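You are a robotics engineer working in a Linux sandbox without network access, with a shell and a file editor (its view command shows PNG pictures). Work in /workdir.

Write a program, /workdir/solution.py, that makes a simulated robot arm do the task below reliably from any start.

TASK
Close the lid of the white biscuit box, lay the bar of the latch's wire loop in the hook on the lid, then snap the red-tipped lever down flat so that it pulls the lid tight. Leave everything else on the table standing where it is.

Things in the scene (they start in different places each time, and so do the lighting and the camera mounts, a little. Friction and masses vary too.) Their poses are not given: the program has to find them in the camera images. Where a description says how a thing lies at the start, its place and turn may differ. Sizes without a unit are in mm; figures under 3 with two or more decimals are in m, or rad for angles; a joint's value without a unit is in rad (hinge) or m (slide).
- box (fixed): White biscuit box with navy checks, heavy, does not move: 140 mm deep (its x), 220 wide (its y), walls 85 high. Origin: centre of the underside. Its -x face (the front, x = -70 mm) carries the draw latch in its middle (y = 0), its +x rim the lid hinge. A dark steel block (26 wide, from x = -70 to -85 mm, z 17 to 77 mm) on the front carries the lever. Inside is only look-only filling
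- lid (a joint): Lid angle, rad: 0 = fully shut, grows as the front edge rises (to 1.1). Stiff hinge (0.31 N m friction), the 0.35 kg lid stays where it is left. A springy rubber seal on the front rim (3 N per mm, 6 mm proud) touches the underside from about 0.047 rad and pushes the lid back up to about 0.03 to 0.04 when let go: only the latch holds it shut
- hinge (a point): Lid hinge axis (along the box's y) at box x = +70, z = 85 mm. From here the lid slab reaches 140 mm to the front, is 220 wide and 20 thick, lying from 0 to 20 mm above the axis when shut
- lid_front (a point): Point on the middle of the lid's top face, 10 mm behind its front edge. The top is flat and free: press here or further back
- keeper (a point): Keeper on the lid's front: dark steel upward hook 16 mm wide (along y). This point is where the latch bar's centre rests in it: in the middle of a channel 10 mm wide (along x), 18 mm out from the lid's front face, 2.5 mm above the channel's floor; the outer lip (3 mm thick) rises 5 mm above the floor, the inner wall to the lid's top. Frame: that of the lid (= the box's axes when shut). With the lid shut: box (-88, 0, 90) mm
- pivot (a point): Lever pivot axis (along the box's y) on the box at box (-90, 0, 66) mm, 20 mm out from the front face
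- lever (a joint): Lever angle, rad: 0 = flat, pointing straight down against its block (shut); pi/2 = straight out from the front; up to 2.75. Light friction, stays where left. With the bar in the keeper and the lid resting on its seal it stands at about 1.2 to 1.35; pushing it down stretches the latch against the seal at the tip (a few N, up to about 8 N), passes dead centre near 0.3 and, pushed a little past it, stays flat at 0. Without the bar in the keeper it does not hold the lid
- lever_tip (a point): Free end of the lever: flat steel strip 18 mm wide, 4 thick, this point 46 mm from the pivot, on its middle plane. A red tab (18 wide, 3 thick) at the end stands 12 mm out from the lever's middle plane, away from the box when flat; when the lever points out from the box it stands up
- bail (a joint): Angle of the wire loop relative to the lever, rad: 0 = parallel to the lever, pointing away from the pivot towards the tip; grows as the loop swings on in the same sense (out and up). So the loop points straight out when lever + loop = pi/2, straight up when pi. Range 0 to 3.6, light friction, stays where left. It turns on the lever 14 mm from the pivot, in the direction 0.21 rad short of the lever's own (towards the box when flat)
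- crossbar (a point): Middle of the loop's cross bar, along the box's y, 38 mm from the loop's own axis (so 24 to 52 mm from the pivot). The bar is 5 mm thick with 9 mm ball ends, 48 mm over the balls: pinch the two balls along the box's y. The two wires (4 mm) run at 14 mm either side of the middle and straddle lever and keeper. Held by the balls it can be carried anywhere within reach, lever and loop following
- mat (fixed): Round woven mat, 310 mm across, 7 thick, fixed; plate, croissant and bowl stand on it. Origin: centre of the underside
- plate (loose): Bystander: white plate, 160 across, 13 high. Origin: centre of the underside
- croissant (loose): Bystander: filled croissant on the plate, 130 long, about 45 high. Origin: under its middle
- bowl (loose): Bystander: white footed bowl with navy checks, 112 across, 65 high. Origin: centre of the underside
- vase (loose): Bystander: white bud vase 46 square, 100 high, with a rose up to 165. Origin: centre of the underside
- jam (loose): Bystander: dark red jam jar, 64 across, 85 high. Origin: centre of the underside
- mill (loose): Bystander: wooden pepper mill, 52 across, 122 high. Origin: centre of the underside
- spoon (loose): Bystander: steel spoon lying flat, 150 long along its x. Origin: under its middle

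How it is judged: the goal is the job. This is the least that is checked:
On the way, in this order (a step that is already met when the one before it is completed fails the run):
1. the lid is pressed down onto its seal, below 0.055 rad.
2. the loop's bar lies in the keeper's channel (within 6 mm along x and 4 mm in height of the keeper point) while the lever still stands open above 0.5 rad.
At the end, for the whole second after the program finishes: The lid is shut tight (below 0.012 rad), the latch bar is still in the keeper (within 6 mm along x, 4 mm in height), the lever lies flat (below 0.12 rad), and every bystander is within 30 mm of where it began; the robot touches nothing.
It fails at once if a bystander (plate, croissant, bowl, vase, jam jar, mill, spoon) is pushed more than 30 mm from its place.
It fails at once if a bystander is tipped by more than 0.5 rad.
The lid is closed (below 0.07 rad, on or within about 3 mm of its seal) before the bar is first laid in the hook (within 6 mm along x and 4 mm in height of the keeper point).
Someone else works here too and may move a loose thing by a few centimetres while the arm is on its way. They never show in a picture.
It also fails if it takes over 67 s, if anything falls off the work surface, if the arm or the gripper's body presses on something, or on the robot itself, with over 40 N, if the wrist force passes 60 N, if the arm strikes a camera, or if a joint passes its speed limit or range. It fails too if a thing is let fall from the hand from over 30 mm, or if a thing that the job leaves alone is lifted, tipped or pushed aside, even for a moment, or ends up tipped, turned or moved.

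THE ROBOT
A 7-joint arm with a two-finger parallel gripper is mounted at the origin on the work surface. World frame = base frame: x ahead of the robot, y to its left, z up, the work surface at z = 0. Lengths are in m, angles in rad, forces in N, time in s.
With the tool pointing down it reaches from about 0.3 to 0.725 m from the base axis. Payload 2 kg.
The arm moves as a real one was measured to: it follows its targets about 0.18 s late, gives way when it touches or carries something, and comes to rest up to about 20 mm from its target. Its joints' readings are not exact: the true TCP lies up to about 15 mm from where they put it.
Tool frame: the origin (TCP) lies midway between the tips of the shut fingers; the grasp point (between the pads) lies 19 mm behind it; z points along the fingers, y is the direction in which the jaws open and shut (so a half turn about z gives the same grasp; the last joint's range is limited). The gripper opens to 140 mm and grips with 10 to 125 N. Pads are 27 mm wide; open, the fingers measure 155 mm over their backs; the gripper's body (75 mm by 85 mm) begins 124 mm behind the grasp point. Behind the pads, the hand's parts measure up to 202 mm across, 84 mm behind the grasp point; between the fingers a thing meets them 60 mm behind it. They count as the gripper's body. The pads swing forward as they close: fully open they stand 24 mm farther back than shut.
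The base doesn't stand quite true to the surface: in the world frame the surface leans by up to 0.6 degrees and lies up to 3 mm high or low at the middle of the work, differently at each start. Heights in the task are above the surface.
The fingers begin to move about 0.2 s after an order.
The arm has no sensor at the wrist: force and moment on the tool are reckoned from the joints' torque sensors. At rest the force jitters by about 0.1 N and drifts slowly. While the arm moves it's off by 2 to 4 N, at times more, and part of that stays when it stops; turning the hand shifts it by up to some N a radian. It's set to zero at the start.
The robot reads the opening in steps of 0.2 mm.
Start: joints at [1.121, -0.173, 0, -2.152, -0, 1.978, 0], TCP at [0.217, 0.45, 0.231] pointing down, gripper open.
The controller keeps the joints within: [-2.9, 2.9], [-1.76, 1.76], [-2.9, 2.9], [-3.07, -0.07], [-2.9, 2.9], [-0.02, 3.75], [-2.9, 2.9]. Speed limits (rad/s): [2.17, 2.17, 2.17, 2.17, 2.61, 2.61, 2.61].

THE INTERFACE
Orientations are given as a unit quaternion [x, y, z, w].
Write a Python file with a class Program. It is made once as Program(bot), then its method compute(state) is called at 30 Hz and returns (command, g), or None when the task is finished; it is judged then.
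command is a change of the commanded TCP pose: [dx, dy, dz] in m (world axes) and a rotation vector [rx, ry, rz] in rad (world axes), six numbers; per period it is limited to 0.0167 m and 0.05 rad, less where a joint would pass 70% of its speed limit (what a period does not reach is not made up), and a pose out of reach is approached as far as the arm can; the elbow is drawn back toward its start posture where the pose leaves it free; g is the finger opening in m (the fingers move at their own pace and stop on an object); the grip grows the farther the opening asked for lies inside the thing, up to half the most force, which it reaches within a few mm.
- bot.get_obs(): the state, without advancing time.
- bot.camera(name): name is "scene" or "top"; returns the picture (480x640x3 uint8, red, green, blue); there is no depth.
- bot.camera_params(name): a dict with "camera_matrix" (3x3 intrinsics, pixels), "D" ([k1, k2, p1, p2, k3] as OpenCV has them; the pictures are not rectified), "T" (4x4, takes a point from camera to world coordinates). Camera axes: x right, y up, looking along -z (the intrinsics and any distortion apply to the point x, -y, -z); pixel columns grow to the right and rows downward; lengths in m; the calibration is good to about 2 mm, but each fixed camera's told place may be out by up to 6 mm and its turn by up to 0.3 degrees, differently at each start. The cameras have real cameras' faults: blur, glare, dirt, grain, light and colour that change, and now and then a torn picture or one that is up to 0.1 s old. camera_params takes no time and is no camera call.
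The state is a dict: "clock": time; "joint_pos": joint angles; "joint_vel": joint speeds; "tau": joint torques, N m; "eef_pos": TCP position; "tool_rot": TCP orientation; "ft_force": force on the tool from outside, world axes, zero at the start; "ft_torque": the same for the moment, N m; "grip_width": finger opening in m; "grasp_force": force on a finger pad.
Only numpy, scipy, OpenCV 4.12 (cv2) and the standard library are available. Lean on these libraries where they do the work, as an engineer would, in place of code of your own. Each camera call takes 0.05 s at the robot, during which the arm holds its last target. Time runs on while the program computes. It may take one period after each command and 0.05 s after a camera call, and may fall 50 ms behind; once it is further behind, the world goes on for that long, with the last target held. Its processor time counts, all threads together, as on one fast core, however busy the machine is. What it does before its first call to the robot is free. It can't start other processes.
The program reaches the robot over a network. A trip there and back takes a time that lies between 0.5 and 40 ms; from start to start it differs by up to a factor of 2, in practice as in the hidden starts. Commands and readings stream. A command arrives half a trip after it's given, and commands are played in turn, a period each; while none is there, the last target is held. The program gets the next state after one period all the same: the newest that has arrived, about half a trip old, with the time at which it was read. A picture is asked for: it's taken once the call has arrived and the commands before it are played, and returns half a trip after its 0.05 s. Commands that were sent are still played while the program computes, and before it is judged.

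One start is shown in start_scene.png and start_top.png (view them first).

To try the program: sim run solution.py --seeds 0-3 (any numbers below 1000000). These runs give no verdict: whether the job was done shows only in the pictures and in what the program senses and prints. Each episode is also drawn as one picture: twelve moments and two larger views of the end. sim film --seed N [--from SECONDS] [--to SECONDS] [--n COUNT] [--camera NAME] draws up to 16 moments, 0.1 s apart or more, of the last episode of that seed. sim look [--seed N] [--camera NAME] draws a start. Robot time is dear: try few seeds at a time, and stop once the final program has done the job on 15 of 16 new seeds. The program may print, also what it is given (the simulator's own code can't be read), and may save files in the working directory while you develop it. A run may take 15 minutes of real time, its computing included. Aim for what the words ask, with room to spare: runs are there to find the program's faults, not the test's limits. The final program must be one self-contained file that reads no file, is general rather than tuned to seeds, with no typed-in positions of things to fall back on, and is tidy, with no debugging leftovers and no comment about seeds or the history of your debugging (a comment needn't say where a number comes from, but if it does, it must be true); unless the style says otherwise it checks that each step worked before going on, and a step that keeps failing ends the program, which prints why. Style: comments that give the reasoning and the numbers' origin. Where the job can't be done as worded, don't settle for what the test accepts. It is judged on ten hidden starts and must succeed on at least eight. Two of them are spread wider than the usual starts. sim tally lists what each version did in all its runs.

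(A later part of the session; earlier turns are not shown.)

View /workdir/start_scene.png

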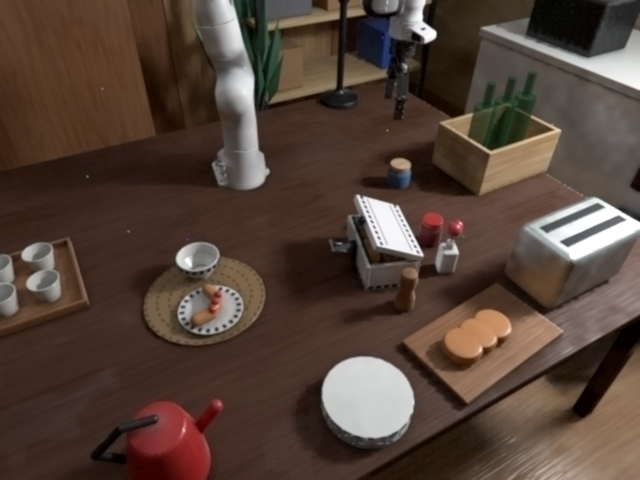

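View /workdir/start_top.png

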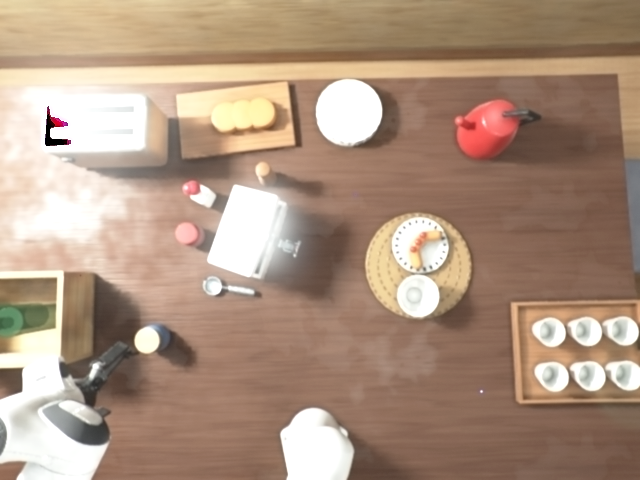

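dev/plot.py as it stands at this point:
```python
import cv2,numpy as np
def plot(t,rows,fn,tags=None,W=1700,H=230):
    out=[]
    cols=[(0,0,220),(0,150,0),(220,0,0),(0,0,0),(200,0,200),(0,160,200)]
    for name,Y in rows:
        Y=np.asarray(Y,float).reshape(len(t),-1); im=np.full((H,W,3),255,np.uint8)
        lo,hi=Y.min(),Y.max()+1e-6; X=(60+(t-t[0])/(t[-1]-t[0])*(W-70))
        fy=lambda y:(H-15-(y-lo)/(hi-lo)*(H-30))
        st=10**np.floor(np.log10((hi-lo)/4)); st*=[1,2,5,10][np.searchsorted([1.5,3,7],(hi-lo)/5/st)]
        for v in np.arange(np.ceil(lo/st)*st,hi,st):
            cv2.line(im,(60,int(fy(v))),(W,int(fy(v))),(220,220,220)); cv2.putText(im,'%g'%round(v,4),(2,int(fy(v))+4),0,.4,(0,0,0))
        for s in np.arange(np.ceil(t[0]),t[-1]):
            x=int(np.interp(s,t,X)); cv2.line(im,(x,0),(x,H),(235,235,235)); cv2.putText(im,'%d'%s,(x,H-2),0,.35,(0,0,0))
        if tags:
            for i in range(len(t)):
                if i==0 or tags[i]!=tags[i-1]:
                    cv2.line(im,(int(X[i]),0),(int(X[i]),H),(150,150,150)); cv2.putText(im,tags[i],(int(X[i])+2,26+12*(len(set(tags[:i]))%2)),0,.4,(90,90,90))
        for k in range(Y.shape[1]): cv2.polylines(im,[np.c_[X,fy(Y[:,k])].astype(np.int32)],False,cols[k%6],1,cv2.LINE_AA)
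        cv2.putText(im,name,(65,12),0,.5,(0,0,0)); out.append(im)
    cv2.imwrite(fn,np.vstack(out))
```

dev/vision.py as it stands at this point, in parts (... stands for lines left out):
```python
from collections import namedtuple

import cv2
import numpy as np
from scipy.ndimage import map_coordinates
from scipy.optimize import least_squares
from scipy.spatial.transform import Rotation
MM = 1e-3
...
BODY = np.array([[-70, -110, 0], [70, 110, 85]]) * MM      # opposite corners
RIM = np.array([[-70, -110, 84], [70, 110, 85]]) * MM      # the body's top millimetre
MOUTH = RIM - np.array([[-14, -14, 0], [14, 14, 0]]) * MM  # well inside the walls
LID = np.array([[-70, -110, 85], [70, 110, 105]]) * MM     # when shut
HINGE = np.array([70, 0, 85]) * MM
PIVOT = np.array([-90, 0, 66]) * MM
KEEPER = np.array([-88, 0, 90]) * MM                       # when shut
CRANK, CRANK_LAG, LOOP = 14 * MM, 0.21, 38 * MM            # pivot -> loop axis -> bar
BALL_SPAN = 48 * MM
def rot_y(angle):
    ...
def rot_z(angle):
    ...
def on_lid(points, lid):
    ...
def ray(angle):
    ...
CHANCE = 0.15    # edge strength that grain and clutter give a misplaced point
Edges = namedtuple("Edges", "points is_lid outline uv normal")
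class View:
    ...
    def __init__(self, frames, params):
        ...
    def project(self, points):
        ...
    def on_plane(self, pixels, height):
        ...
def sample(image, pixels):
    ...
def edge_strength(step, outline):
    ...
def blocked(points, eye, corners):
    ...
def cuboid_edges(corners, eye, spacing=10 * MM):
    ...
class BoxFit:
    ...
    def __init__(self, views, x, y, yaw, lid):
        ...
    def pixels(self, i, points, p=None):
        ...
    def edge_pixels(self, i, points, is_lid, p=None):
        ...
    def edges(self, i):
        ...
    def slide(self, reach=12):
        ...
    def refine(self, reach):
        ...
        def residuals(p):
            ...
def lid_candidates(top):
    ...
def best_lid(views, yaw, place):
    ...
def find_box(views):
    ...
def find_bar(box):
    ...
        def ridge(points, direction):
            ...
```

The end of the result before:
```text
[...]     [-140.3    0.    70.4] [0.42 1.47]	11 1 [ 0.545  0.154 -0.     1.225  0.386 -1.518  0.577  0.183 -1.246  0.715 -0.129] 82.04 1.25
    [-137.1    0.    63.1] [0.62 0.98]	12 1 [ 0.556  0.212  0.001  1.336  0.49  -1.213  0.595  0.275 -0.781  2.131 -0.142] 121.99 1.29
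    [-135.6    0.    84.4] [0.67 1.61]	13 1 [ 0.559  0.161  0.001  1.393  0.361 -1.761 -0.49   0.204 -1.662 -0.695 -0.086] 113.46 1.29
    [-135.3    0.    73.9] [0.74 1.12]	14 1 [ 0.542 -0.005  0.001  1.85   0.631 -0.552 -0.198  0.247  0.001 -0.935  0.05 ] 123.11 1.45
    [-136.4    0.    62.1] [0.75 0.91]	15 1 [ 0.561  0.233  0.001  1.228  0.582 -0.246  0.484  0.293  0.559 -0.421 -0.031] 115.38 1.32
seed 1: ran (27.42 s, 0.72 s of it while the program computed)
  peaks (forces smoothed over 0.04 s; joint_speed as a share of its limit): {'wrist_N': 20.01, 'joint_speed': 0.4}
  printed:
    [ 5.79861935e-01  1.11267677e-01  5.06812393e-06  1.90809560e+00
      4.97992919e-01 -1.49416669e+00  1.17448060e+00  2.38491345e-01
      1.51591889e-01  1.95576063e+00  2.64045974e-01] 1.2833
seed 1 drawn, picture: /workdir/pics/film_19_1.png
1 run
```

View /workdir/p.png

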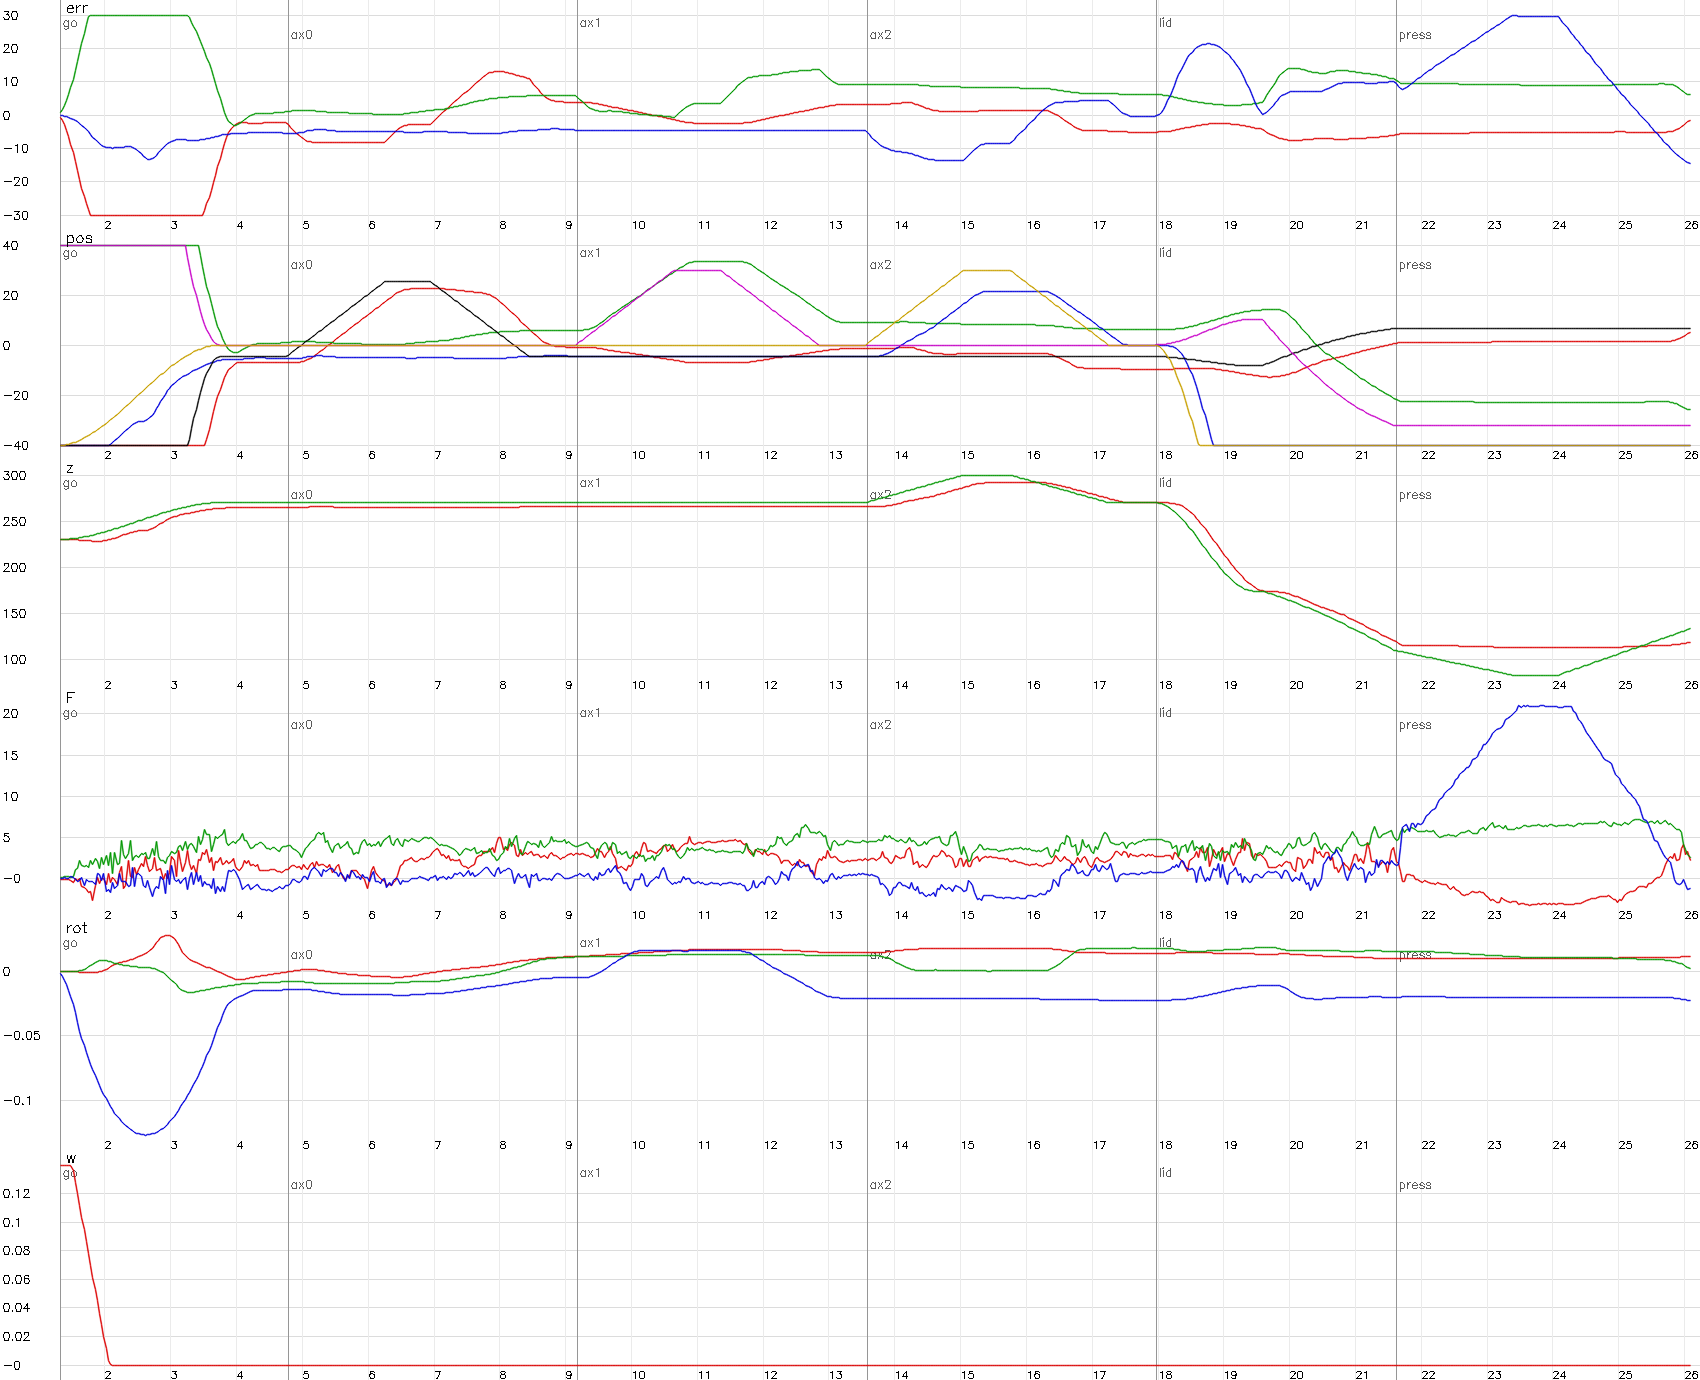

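```bash
cd /workdir; cat > dev/motion.py <<'E'

DT = 1 / 30
X, Y, Z = np.eye(3)
PAD_HALF = 13.5 * MM
REACH = 51.8 * MM
LID_REST = 0.035


class Failed(Exception):
    """A step did not work."""


class Arm:
    LAG = 6
    GAIN = 3.0
    P = 0.4

    def __init__(self, state, box):
        self.axes, self.origin = rot_z(box.p[3]), box.p[:3].copy()
        self.opening = 0.0
        self.forces = deque(maxlen=3)
        self.places = deque(maxlen=7)
        self.sense(state)
        self.ref = self.pos.copy()
        self.turn = Rotation.from_quat(state["tool_rot"])
        self.past = deque([(self.ref, self.turn)] * self.LAG, maxlen=self.LAG)
        self.lead = np.zeros(3)
        self.error = np.zeros(3)
        self.held = np.ones(3)

    def sense(self, state):
        self.state = state
        self.pos = (state["eef_pos"] - self.origin) @ self.axes
        self.places.append(state["eef_pos"] @ self.axes)
        self.forces.append(state["ft_force"] @ self.axes)
        self.force = np.mean(self.forces, axis=0)

    def step(self, ref, turn=None, push=None, extra=np.zeros(3)):
        turn = self.turn if turn is None else turn
        late_ref, late_turn = self.past[0]
        error = (late_ref - self.pos) * self.held
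        if push is not None:
            error -= push * (error @ push)
        correction = self.GAIN * DT * error + self.P * (error - self.error) + extra
        self.error = error
        tilt = (late_turn * Rotation.from_quat(self.state["tool_rot"]).inv()).as_rotvec()
        tilt -= np.clip(tilt, -0.02, 0.02)
        command = np.r_[self.axes @ (ref - self.ref + correction),
                        (turn * self.turn.inv()).as_rotvec() + 1.5 * DT * tilt]
        self.lead += correction
        self.ref, self.turn = ref, turn
        self.past.append((ref, turn))
        yield command, self.opening
        if np.linalg.norm(self.force) > 35:
            raise Failed("too much force")

    def rebase(self):
        self.lead += self.ref - self.pos
        self.ref = self.pos.copy()
        self.past.extend([(self.ref, self.turn)] * self.LAG)
        self.error = np.zeros(3)

    def correct(self, shift):
        """Learn that the hand really is `shift` away from where it was thought to be."""
        self.origin -= self.axes @ shift
        self.pos, self.ref = self.pos + shift, self.ref + shift
        self.past.extend([(ref + shift, turn) for ref, turn in self.past])

    def wait(self, seconds):
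        for _ in range(round(seconds / DT)):
            yield from self.step(self.ref)

    def follow(self, points, speed, turn=None, stop=None):
        points = np.vstack([self.ref, points])
        length = np.r_[0, np.linalg.norm(np.diff(points, axis=0), axis=1).cumsum()]
        start = self.turn
        swing = np.zeros(3) if turn is None else (turn * start.inv()).as_rotvec()
        seconds = max(length[-1] / speed, np.linalg.norm(swing) / 0.7, 0.3)
        for u in np.linspace(0, 1, round(seconds / DT) + 1)[1:]:
            u = u * u * (3 - 2 * u)
            ref = np.array([np.interp(u * length[-1], length, axis) for axis in points.T])
            yield from self.step(ref, Rotation.from_rotvec(u * swing) * start)
            if stop and stop():
                return True
        return False

    def settle(self, within=1.5 * MM, seconds=1.2):
        for n in range(round(seconds / DT)):
            if n >= self.LAG and np.abs((self.ref - self.pos) * self.held).max() < within:
                break
            yield from self.step(self.ref)

    def probe(self, way, travel, force=4.5, speed=0.025):
        start, idle = self.pos.copy(), self.force.copy()
        for _ in range(round((travel + 0.03 + force / 500) / speed / DT)):
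            yield from self.step(self.ref + way * speed * DT, push=way)
            moved = (self.places[-1] - self.places[0]) @ way
            if (idle - self.force) @ way > force and moved < 0.4 * speed * 6 * DT:
                touch = self.pos.copy()
                self.rebase()
                yield from self.step(self.ref, extra=-way * (force / 650 + 0.006))
                return touch
            if (self.pos - start) @ way > travel:
                break
        self.rebase()
        return None

    def grip(self, opening):
        self.opening = opening
        yield from self.wait(0.3)
        for _ in range(45):
            before = self.state["grip_width"]
            yield from self.wait(0.1)
            if abs(self.state["grip_width"] - before) < 0.3 * MM:
                break


def mm(*values):
    return np.array(values, float) * MM


class Program:
    def __init__(self, bot):
        self.bot = bot
        self.arm = None
        self.script = self.run()

    def compute(self, state):
        if self.arm:
            self.arm.sense(state)
        try:
            return next(self.script, None)
        except Failed as why:
            print("Stopped:", why)
            return None

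    def look(self):
        return [View([self.bot.camera(name) for _ in range(5)], self.bot.camera_params(name))
                for name in ("top", "scene")]

    def hand(self, lean=0.0):
        return Rotation.from_matrix(self.arm.axes @ rot_y(-lean) @ np.diag([1, -1, -1]))

    def run(self):
        box = find_box(self.look())
        bar = find_bar(box)[0]
        print(box.p[:5].round(3), bar*1e3)
        arm = self.arm = Arm(self.bot.get_obs(), box)
        o0=arm.origin.copy()
        self.tag='go'
        spot = mm(-40, 0, 105)
        top = on_lid(spot, box.p[4] + 0.3)
        yield from arm.follow([arm.ref + mm(0, 0, 30), np.r_[top[:2], 0.26], top], 0.22, self.hand())
        self.tag='lid'
        yield from arm.follow([on_lid(spot, a) for a in np.linspace(box.p[4] + 0.3, 0.2, 12)], 0.06)
        yield from arm.wait(0.2)
        self.tag='press'
        t1 = yield from arm.probe(-Z, 0.045, 16)
        print('press',t1*1e3)
        arm.correct(Z * (on_lid(spot, 0.012)[2] - t1[2]))
        self.tag='front'
        yield from arm.follow([mm(-45, 10, 130), mm(-108, 55, 130), mm(-108, 55, 90)], 0.09)
        yield from arm.settle(3*MM)
        t = yield from arm.probe(X, 0.05)
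        print('front',t*1e3)
        arm.correct(X * (-70*MM - PAD_HALF - t[0]))
        self.tag='tobar'
        yield from arm.follow([mm(-95, 55, 95), mm(-100, 50, 130)], 0.09)
        arm.opening = 0.095
        grasp = bar + mm(-4, 0, -14)
        yield from arm.follow([np.r_[grasp[:2], 0.13]], 0.09)
        yield from arm.follow([grasp], 0.07)
        yield from arm.settle()
        self.tag='grip'
        arm.held = X + Z
        before = arm.pos.copy()
        yield from arm.grip(0.04)
        print('grip',arm.state['grip_width'],arm.state['grasp_force'],(arm.pos-before)*1e3, (before-grasp)*1e3)
        yield from arm.follow([arm.ref + Y * (arm.pos[1] - before[1])], 0.05)
        yield from arm.wait(0.2)
        arm.correct(-Y * arm.pos[1])
        print('offset',(arm.origin-o0)@arm.axes*1e3)
        off = mm(-4, 0, -14); off[1]=arm.ref[1]
        rs=[]
        a0=np.arctan2(-(bar-PIVOT)[0],-(bar-PIVOT)[2])
        for a in (1.7, 2.55):
            self.tag='arc'
            yield from arm.follow([PIVOT + 0.044 * ray(b) + off for b in np.linspace(a0,a,5)], 0.04)
            a0=a
            yield from arm.wait(0.2)
            self.tag='pull'
            t = yield from arm.probe(ray(a), 0.02)
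            print('pull',(t-off-PIVOT)*1e3, np.linalg.norm((t-off-PIVOT)[[0,2]])*1e3)
            rs.append(((t-off-PIVOT)*[1,0,1]))
        A=np.array([r/np.linalg.norm(r) for r in rs])[:,[0,2]]
        d=np.linalg.solve(A,[np.linalg.norm(r)-REACH for r in rs]); print('d',d*1e3)
        off+=[d[0],0,d[1]]
        self.tag='over'
        yield from arm.follow([mm(-102,0,105)+off], 0.03)
        yield from arm.settle()
        self.tag='wall'
        t = yield from arm.probe(X, 0.03)
        print('wall',(t-off)*1e3)
        self.tag='floor'
        yield from arm.follow([arm.ref-mm(1.5,0,0)], 0.03)
        t = yield from arm.probe(-Z, 0.02)
        print('floor',(t-off)*1e3)
        self.tag='lip'
        t = yield from arm.probe(-X, 0.012)
        print('lip',None if t is None else (t-off)*1e3)
        self.tag='rel'
        yield from arm.wait(0.3)
        yield from arm.grip(0.075)
        arm.held = np.ones(3)
        arm.rebase()
        self.tag='up'
        yield from arm.follow([arm.ref+mm(-5,0,20),mm(-140,0,115)], 0.07)
        arm.opening=0
        tab = lambda a: PIVOT + 0.0475 * ray(a + 0.255)
        yield from arm.follow([tab(1.3)+mm(0,0,25)], 0.04, self.hand(0.3))
        yield from arm.settle(2*MM)
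        self.tag='lever'
        yield from arm.follow([tab(a) for a in np.linspace(1.3,0.25,12)], 0.025)
        yield from arm.wait(0.2)
        self.tag='flat'
        t = yield from arm.probe(X, 0.025,6)
        print('flat',t*1e3)
        self.tag='away'
        yield from arm.follow([arm.ref+mm(-30,0,10),mm(-135,0,135),spot+mm(0,0,30)], 0.1,self.hand())
        yield from arm.follow([spot+mm(0,0,12)], 0.05)
        yield from arm.wait(0.2)
        t = yield from arm.probe(-Z, 0.025)
        print('check',t*1e3)
        yield from arm.follow([spot+mm(0,0,80)], 0.1)
E
cat > dev/logwrap.py <<'E'

import pickle,time
_P=Program
class Program(_P):
    tag=''
    def compute(s,st):
        if not hasattr(s,'L'): s.L=[]
        try: r=_P.compute(s,st)
        except Exception:
            import traceback; traceback.print_exc(file=__import__('sys').stdout); r=None
        a=s.arm
        if a: 
            g=s.script; names=[]
            while g is not None and hasattr(g,'gi_code'): names.append(g.gi_code.co_name); g=g.gi_yieldfrom
            s.L.append(dict(tag=s.tag or '.'.join(n[:5] for n in names[-3:-1]),t=st['clock'],pos=a.pos.copy(),ref=a.ref.copy(),late=a.past[0][0].copy(),lead=a.lead.copy(),F=a.force.copy(),w=st['grip_width'],gf=st['grasp_force'],q=st['joint_pos'],
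              rot=(Rotation.from_quat(st['tool_rot'])*a.turn.inv()).as_rotvec()@a.axes))
        if r is None: pickle.dump(s.L,open('/workdir/data/log_%d.pkl'%time.time_ns(),'wb'))
        return r
E
cat > dev/pl.py <<'E'
import sys,glob,pickle;sys.path.insert(0,'dev')
from plot import *
f=sys.argv[1]
L=pickle.load(open(f'data/L{f}.pkl','rb'))[1:]
if len(sys.argv)>2: L=[l for l in L if float(sys.argv[2])<l['t']<float(sys.argv[3])]
g=lambda k:np.array([l[k] for l in L])
plot(g('t'),[('x',np.clip(np.c_[g('pos')[:,0],g('ref')[:,0]]*1e3,-160,0)),('z',np.clip(np.c_[g('pos')[:,2],g('ref')[:,2]]*1e3,0,150)),('err',np.clip((g('pos')-g('late'))*1e3,-12,12)),('lead',g('lead')*1e3),('F',g('F')),('rot',np.clip(g('rot'),-.08,.08)),('w',np.c_[g('w')*1e3,g('gf')])],'p.png',[l['tag'] for l in L],H=200)
E
cat > dev/go.sh <<'E'
#!/bin/bash
# runs the logged build on the given seeds
cd /workdir
for s in "$@"; do sim run dev/run.py --seeds $s | grep -v '^1 run'; mv data/log_*.pkl data/L$s.pkl; done
E
chmod +x dev/go.sh; sed -i 's/import namedtuple/import deque, namedtuple/' dev/vision.py; cat dev/vision.py dev/motion.py dev/logwrap.py > dev/run.py; dev/go.sh 1; python3 dev/pl.py 1
```

View /workdir/p.png

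```text
seed 1: ran (36.54 s, 0.91 s of it while the program computed)
  peaks (forces smoothed over 0.04 s; joint_speed as a share of its limit): {'wrist_N': 19.1, 'joint_speed': 0.44}
  printed:
    [0.58  0.111 0.    1.908 0.499] [-134.81844509    0.           72.81383682]
    press [-34.02940978  -0.74314047 112.62487538]
    front [-89.99996477  55.33536697  91.03955962]
    grip 0.042731 62.29529142379761 [-0.29376011 -4.27505515  2.69839407] [-0.10251625 -0.85456233 -1.2090652 ]
    offset [-6.49996477 -5.15693631  6.30634704]
    pull [-45.60067222  -0.75129491   5.76602404] 45.963772038226885
    pull [-29.15248202  -1.45561893  44.24535784] 52.986025500256694
    d [6.61326522 5.77768799]
    wall [-88.92338219  -2.13236384  99.02415779]
    floor [-88.9692826   -1.62793573 106.34994807]
    lip [-94.33917668  -1.33951794 107.12199165]
    flat [-102.44365947   -1.01553408   23.70022363]
    check [-39.62872614   1.59692712 110.36465887]
seed 1 drawn, picture: /workdir/pics/film_20_1.png
```

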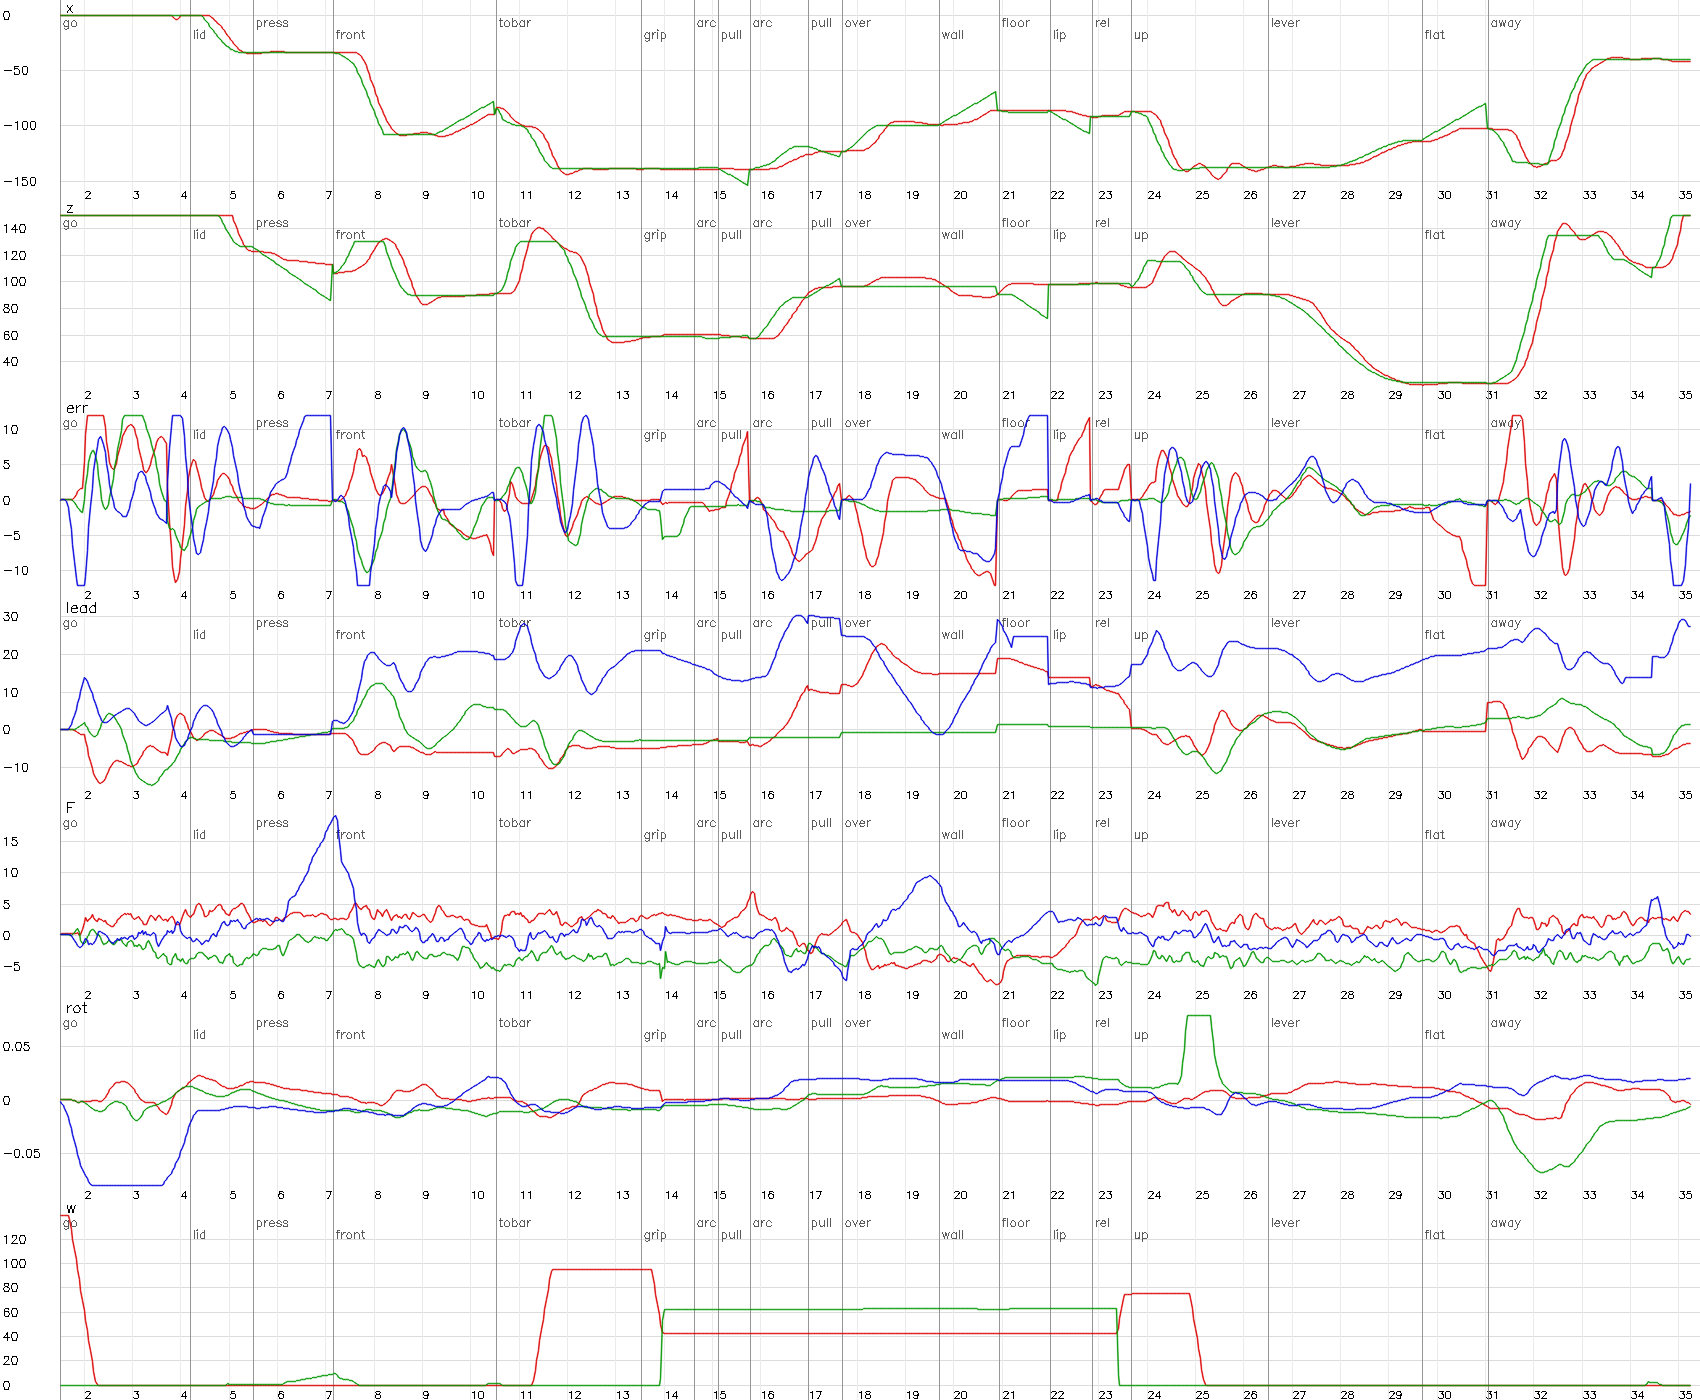

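View /workdir/pics/film_20_1.png

```bash
cd /workdir; sim film --seed 1 --from 13 --to 31 --n 12 --camera xx; sim film --seed 1 --from 13 --to 31 --n 12; python3 -c "
import pickle
for l in pickle.load(open('data/L1.pkl','rb')):
  if 13.6<l['t']<14.1: print(l['t'],l['w'],l['gf'])"
```

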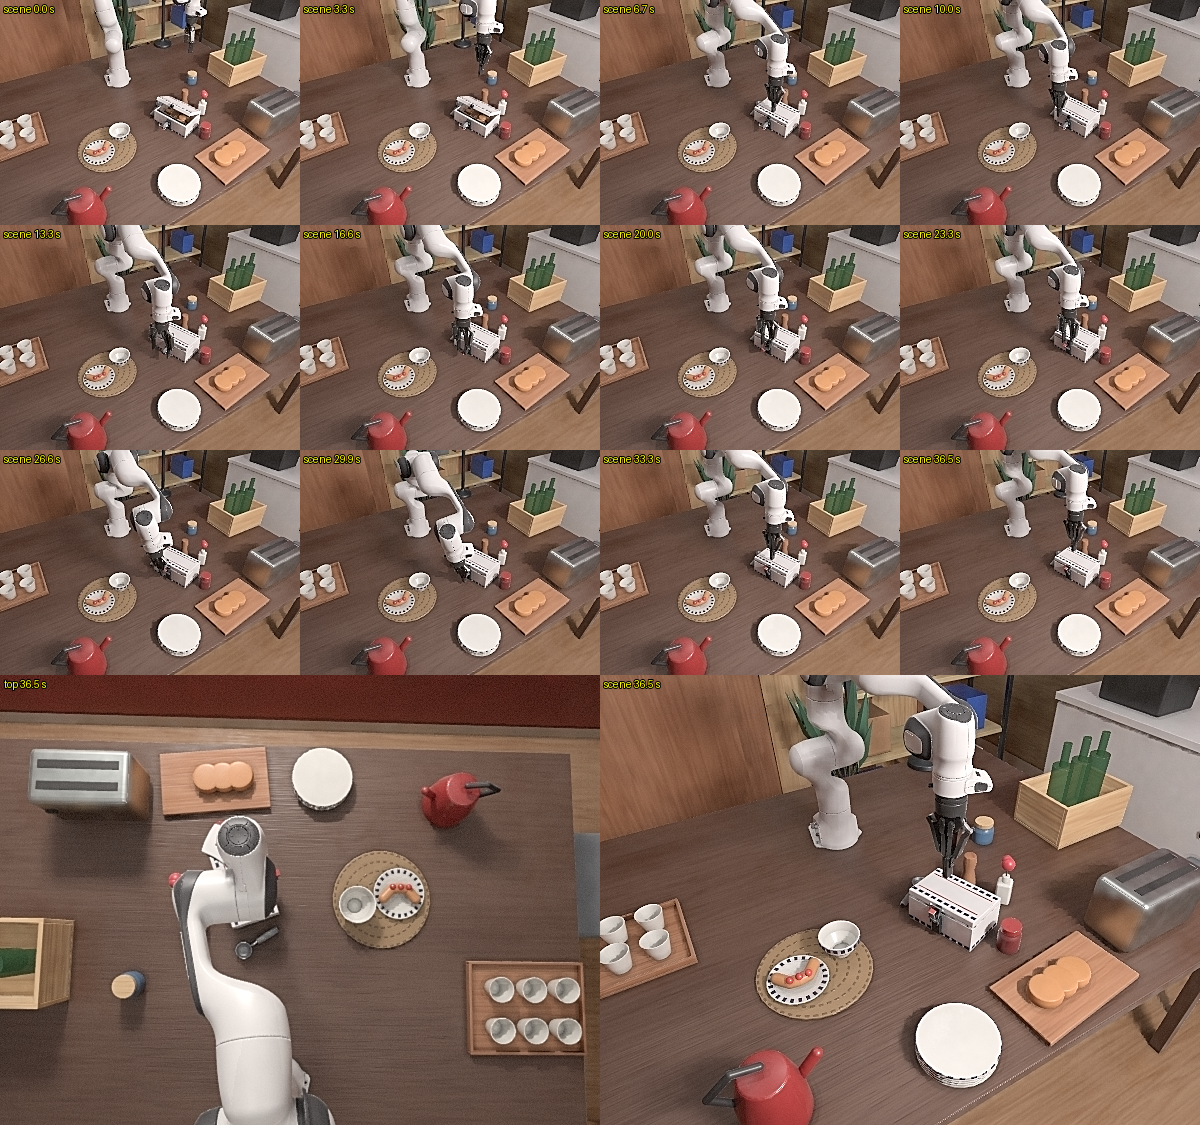

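```text
picture: /workdir/pics/part_0_1.png
13.6333 0.094977 0.0
13.6667 0.094977 0.0
13.7 0.094977 0.0
13.7333 0.094977 0.0
13.7667 0.090998 0.0
13.8 0.08304 0.0
13.8333 0.074736 0.0
13.8667 0.066432 0.0
13.9 0.058128 0.0
13.9333 0.049824 5.515425503253937
13.9667 0.043250000000000004 52.85595953464508
14.0 0.042731 62.28778392076492
14.0333 0.042731 62.3229718208313
14.0667 0.042731 62.29709208011627
refused: cameras: scene, top
```

```bash
cd /workdir; python3 - <<'E'
s=open('dev/motion.py').read()
s=s.replace("LAG = 6","LAG = 8").replace("GAIN = 3.0","GAIN = 2.6").replace("P = 0.4","P = 0.5")
s=s.replace('''                yield from self.step(self.ref, extra=-way * (force / 650 + 0.006))
''','''                for _ in range(4):
                    yield from self.step(self.ref, extra=-way * (force / 650 + 0.006)/4)
''')
a=s.index("        yield from arm.grip(0.04)"); b=s.index("        self.tag='wall'")
s=s[:a]+'''        for w in np.linspace(0.095,0.049,25):
            arm.opening=w
            yield from arm.step(arm.ref)
        for w in (0.048,0.0475,0.047,0.0465,0.046,0.047):
            arm.opening=w
            yield from arm.wait(0.4)
            print('grip',w,arm.state['grip_width'],arm.state['grasp_force'],(arm.pos-before)*1e3)
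            yield from arm.step(arm.ref*[1,0,1]+Y*arm.pos[1])
        off=before-bar; off[1]=0
        arm.correct(-Y * arm.pos[1])
        print('offset',(arm.origin-o0)@arm.axes*1e3, off*1e3)
        self.tag='arc'
        a0=np.arctan2(-(bar-PIVOT)[0],-(bar-PIVOT)[2])
        yield from arm.follow([PIVOT + 0.045 * ray(b) + off for b in np.linspace(a0+.2,2.85,6)], 0.025)
        yield from arm.settle()
        print('over',(arm.pos-off)*1e3)
        yield from arm.follow([mm(-92,0,106)+off],0.02)
'''+s[b:]
open('dev/motion.py','w').write(s)
E
cat dev/vision.py dev/motion.py dev/logwrap.py > dev/run.py; dev/go.sh 1; python3 dev/pl.py 1 10 40
```

View /workdir/p.png

```text
seed 1: ran (37.56 s, 0.72 s of it while the program computed)
  peaks (forces smoothed over 0.04 s; joint_speed as a share of its limit): {'wrist_N': 18.72, 'joint_speed': 0.42}
  printed:
    [0.58  0.111 0.    1.908 0.498] [-135.28764598    0.           71.77491764]
    press [-34.61186839  -0.28863601 112.92876066]
    front [-90.1139335   51.46694378  89.86139549]
    grip 0.048 0.048094 1.0329991579055786 [ 0.09284521 -4.86245272 -0.28462633]
    grip 0.0475 0.047575 1.4000333100557327 [ 0.03685208 -5.17412071 -2.00849961]
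    grip 0.047 0.047056 3.739684125412168 [ 0.02593798 -5.20274403 -2.01818376]
    grip 0.0465 0.04671 6.853756250347942 [ 0.02239521 -5.2414488  -1.99086793]
    grip 0.046 0.046364 10.588288083672523 [ 0.01047959 -5.27673912 -1.96413229]
    grip 0.047 0.047056 4.402165955398232 [ 0.03727672 -5.29849665 -1.95852107]
    offset [-6.6139335  -5.75220743  6.61023232] [ -3.94242599   0.         -12.57497122]
    over [-104.42456802   -0.54391111  108.76347585]
    wall [-82.8284415   -0.47441184 106.96484798]
    floor [-83.73886592  -0.32183854  95.22266977]
    lip [-8.93578299e+01 -3.87157026e-02  9.55114610e+01]
    flat [-105.86069072   -2.20434016   20.92392883]
    check [-40.38479054  -0.35462131 105.73620692]
seed 1 drawn, picture: /workdir/pics/film_21_1.png
```

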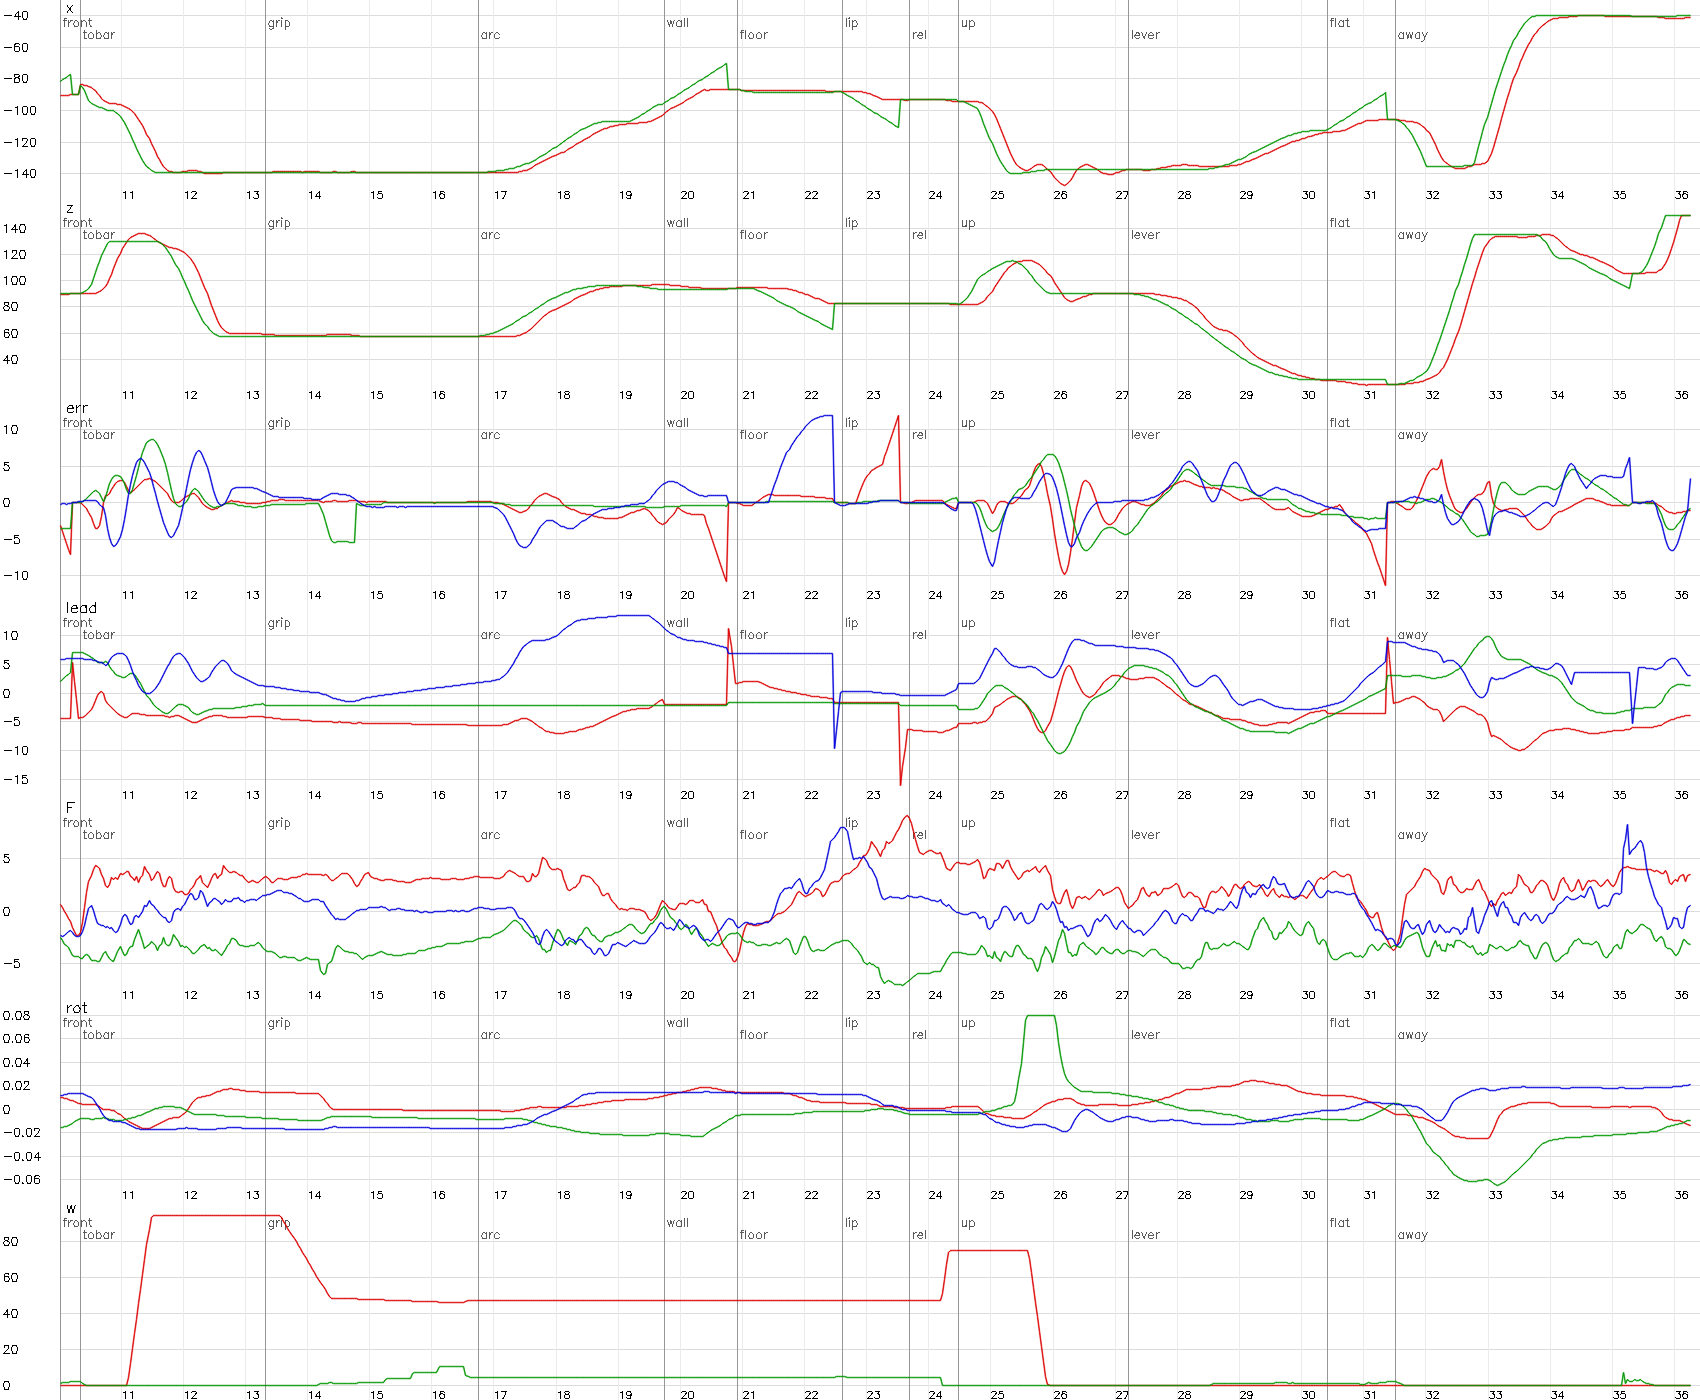

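```bash
cd /workdir; python3 -c "
import cv2
a=cv2.imread('pics/film_21_1.png');cv2.imwrite('z.png',cv2.resize(a[830:990,860:1060],None,fx=5,fy=5,interpolation=cv2.INTER_CUBIC))"
```

View /workdir/z.png

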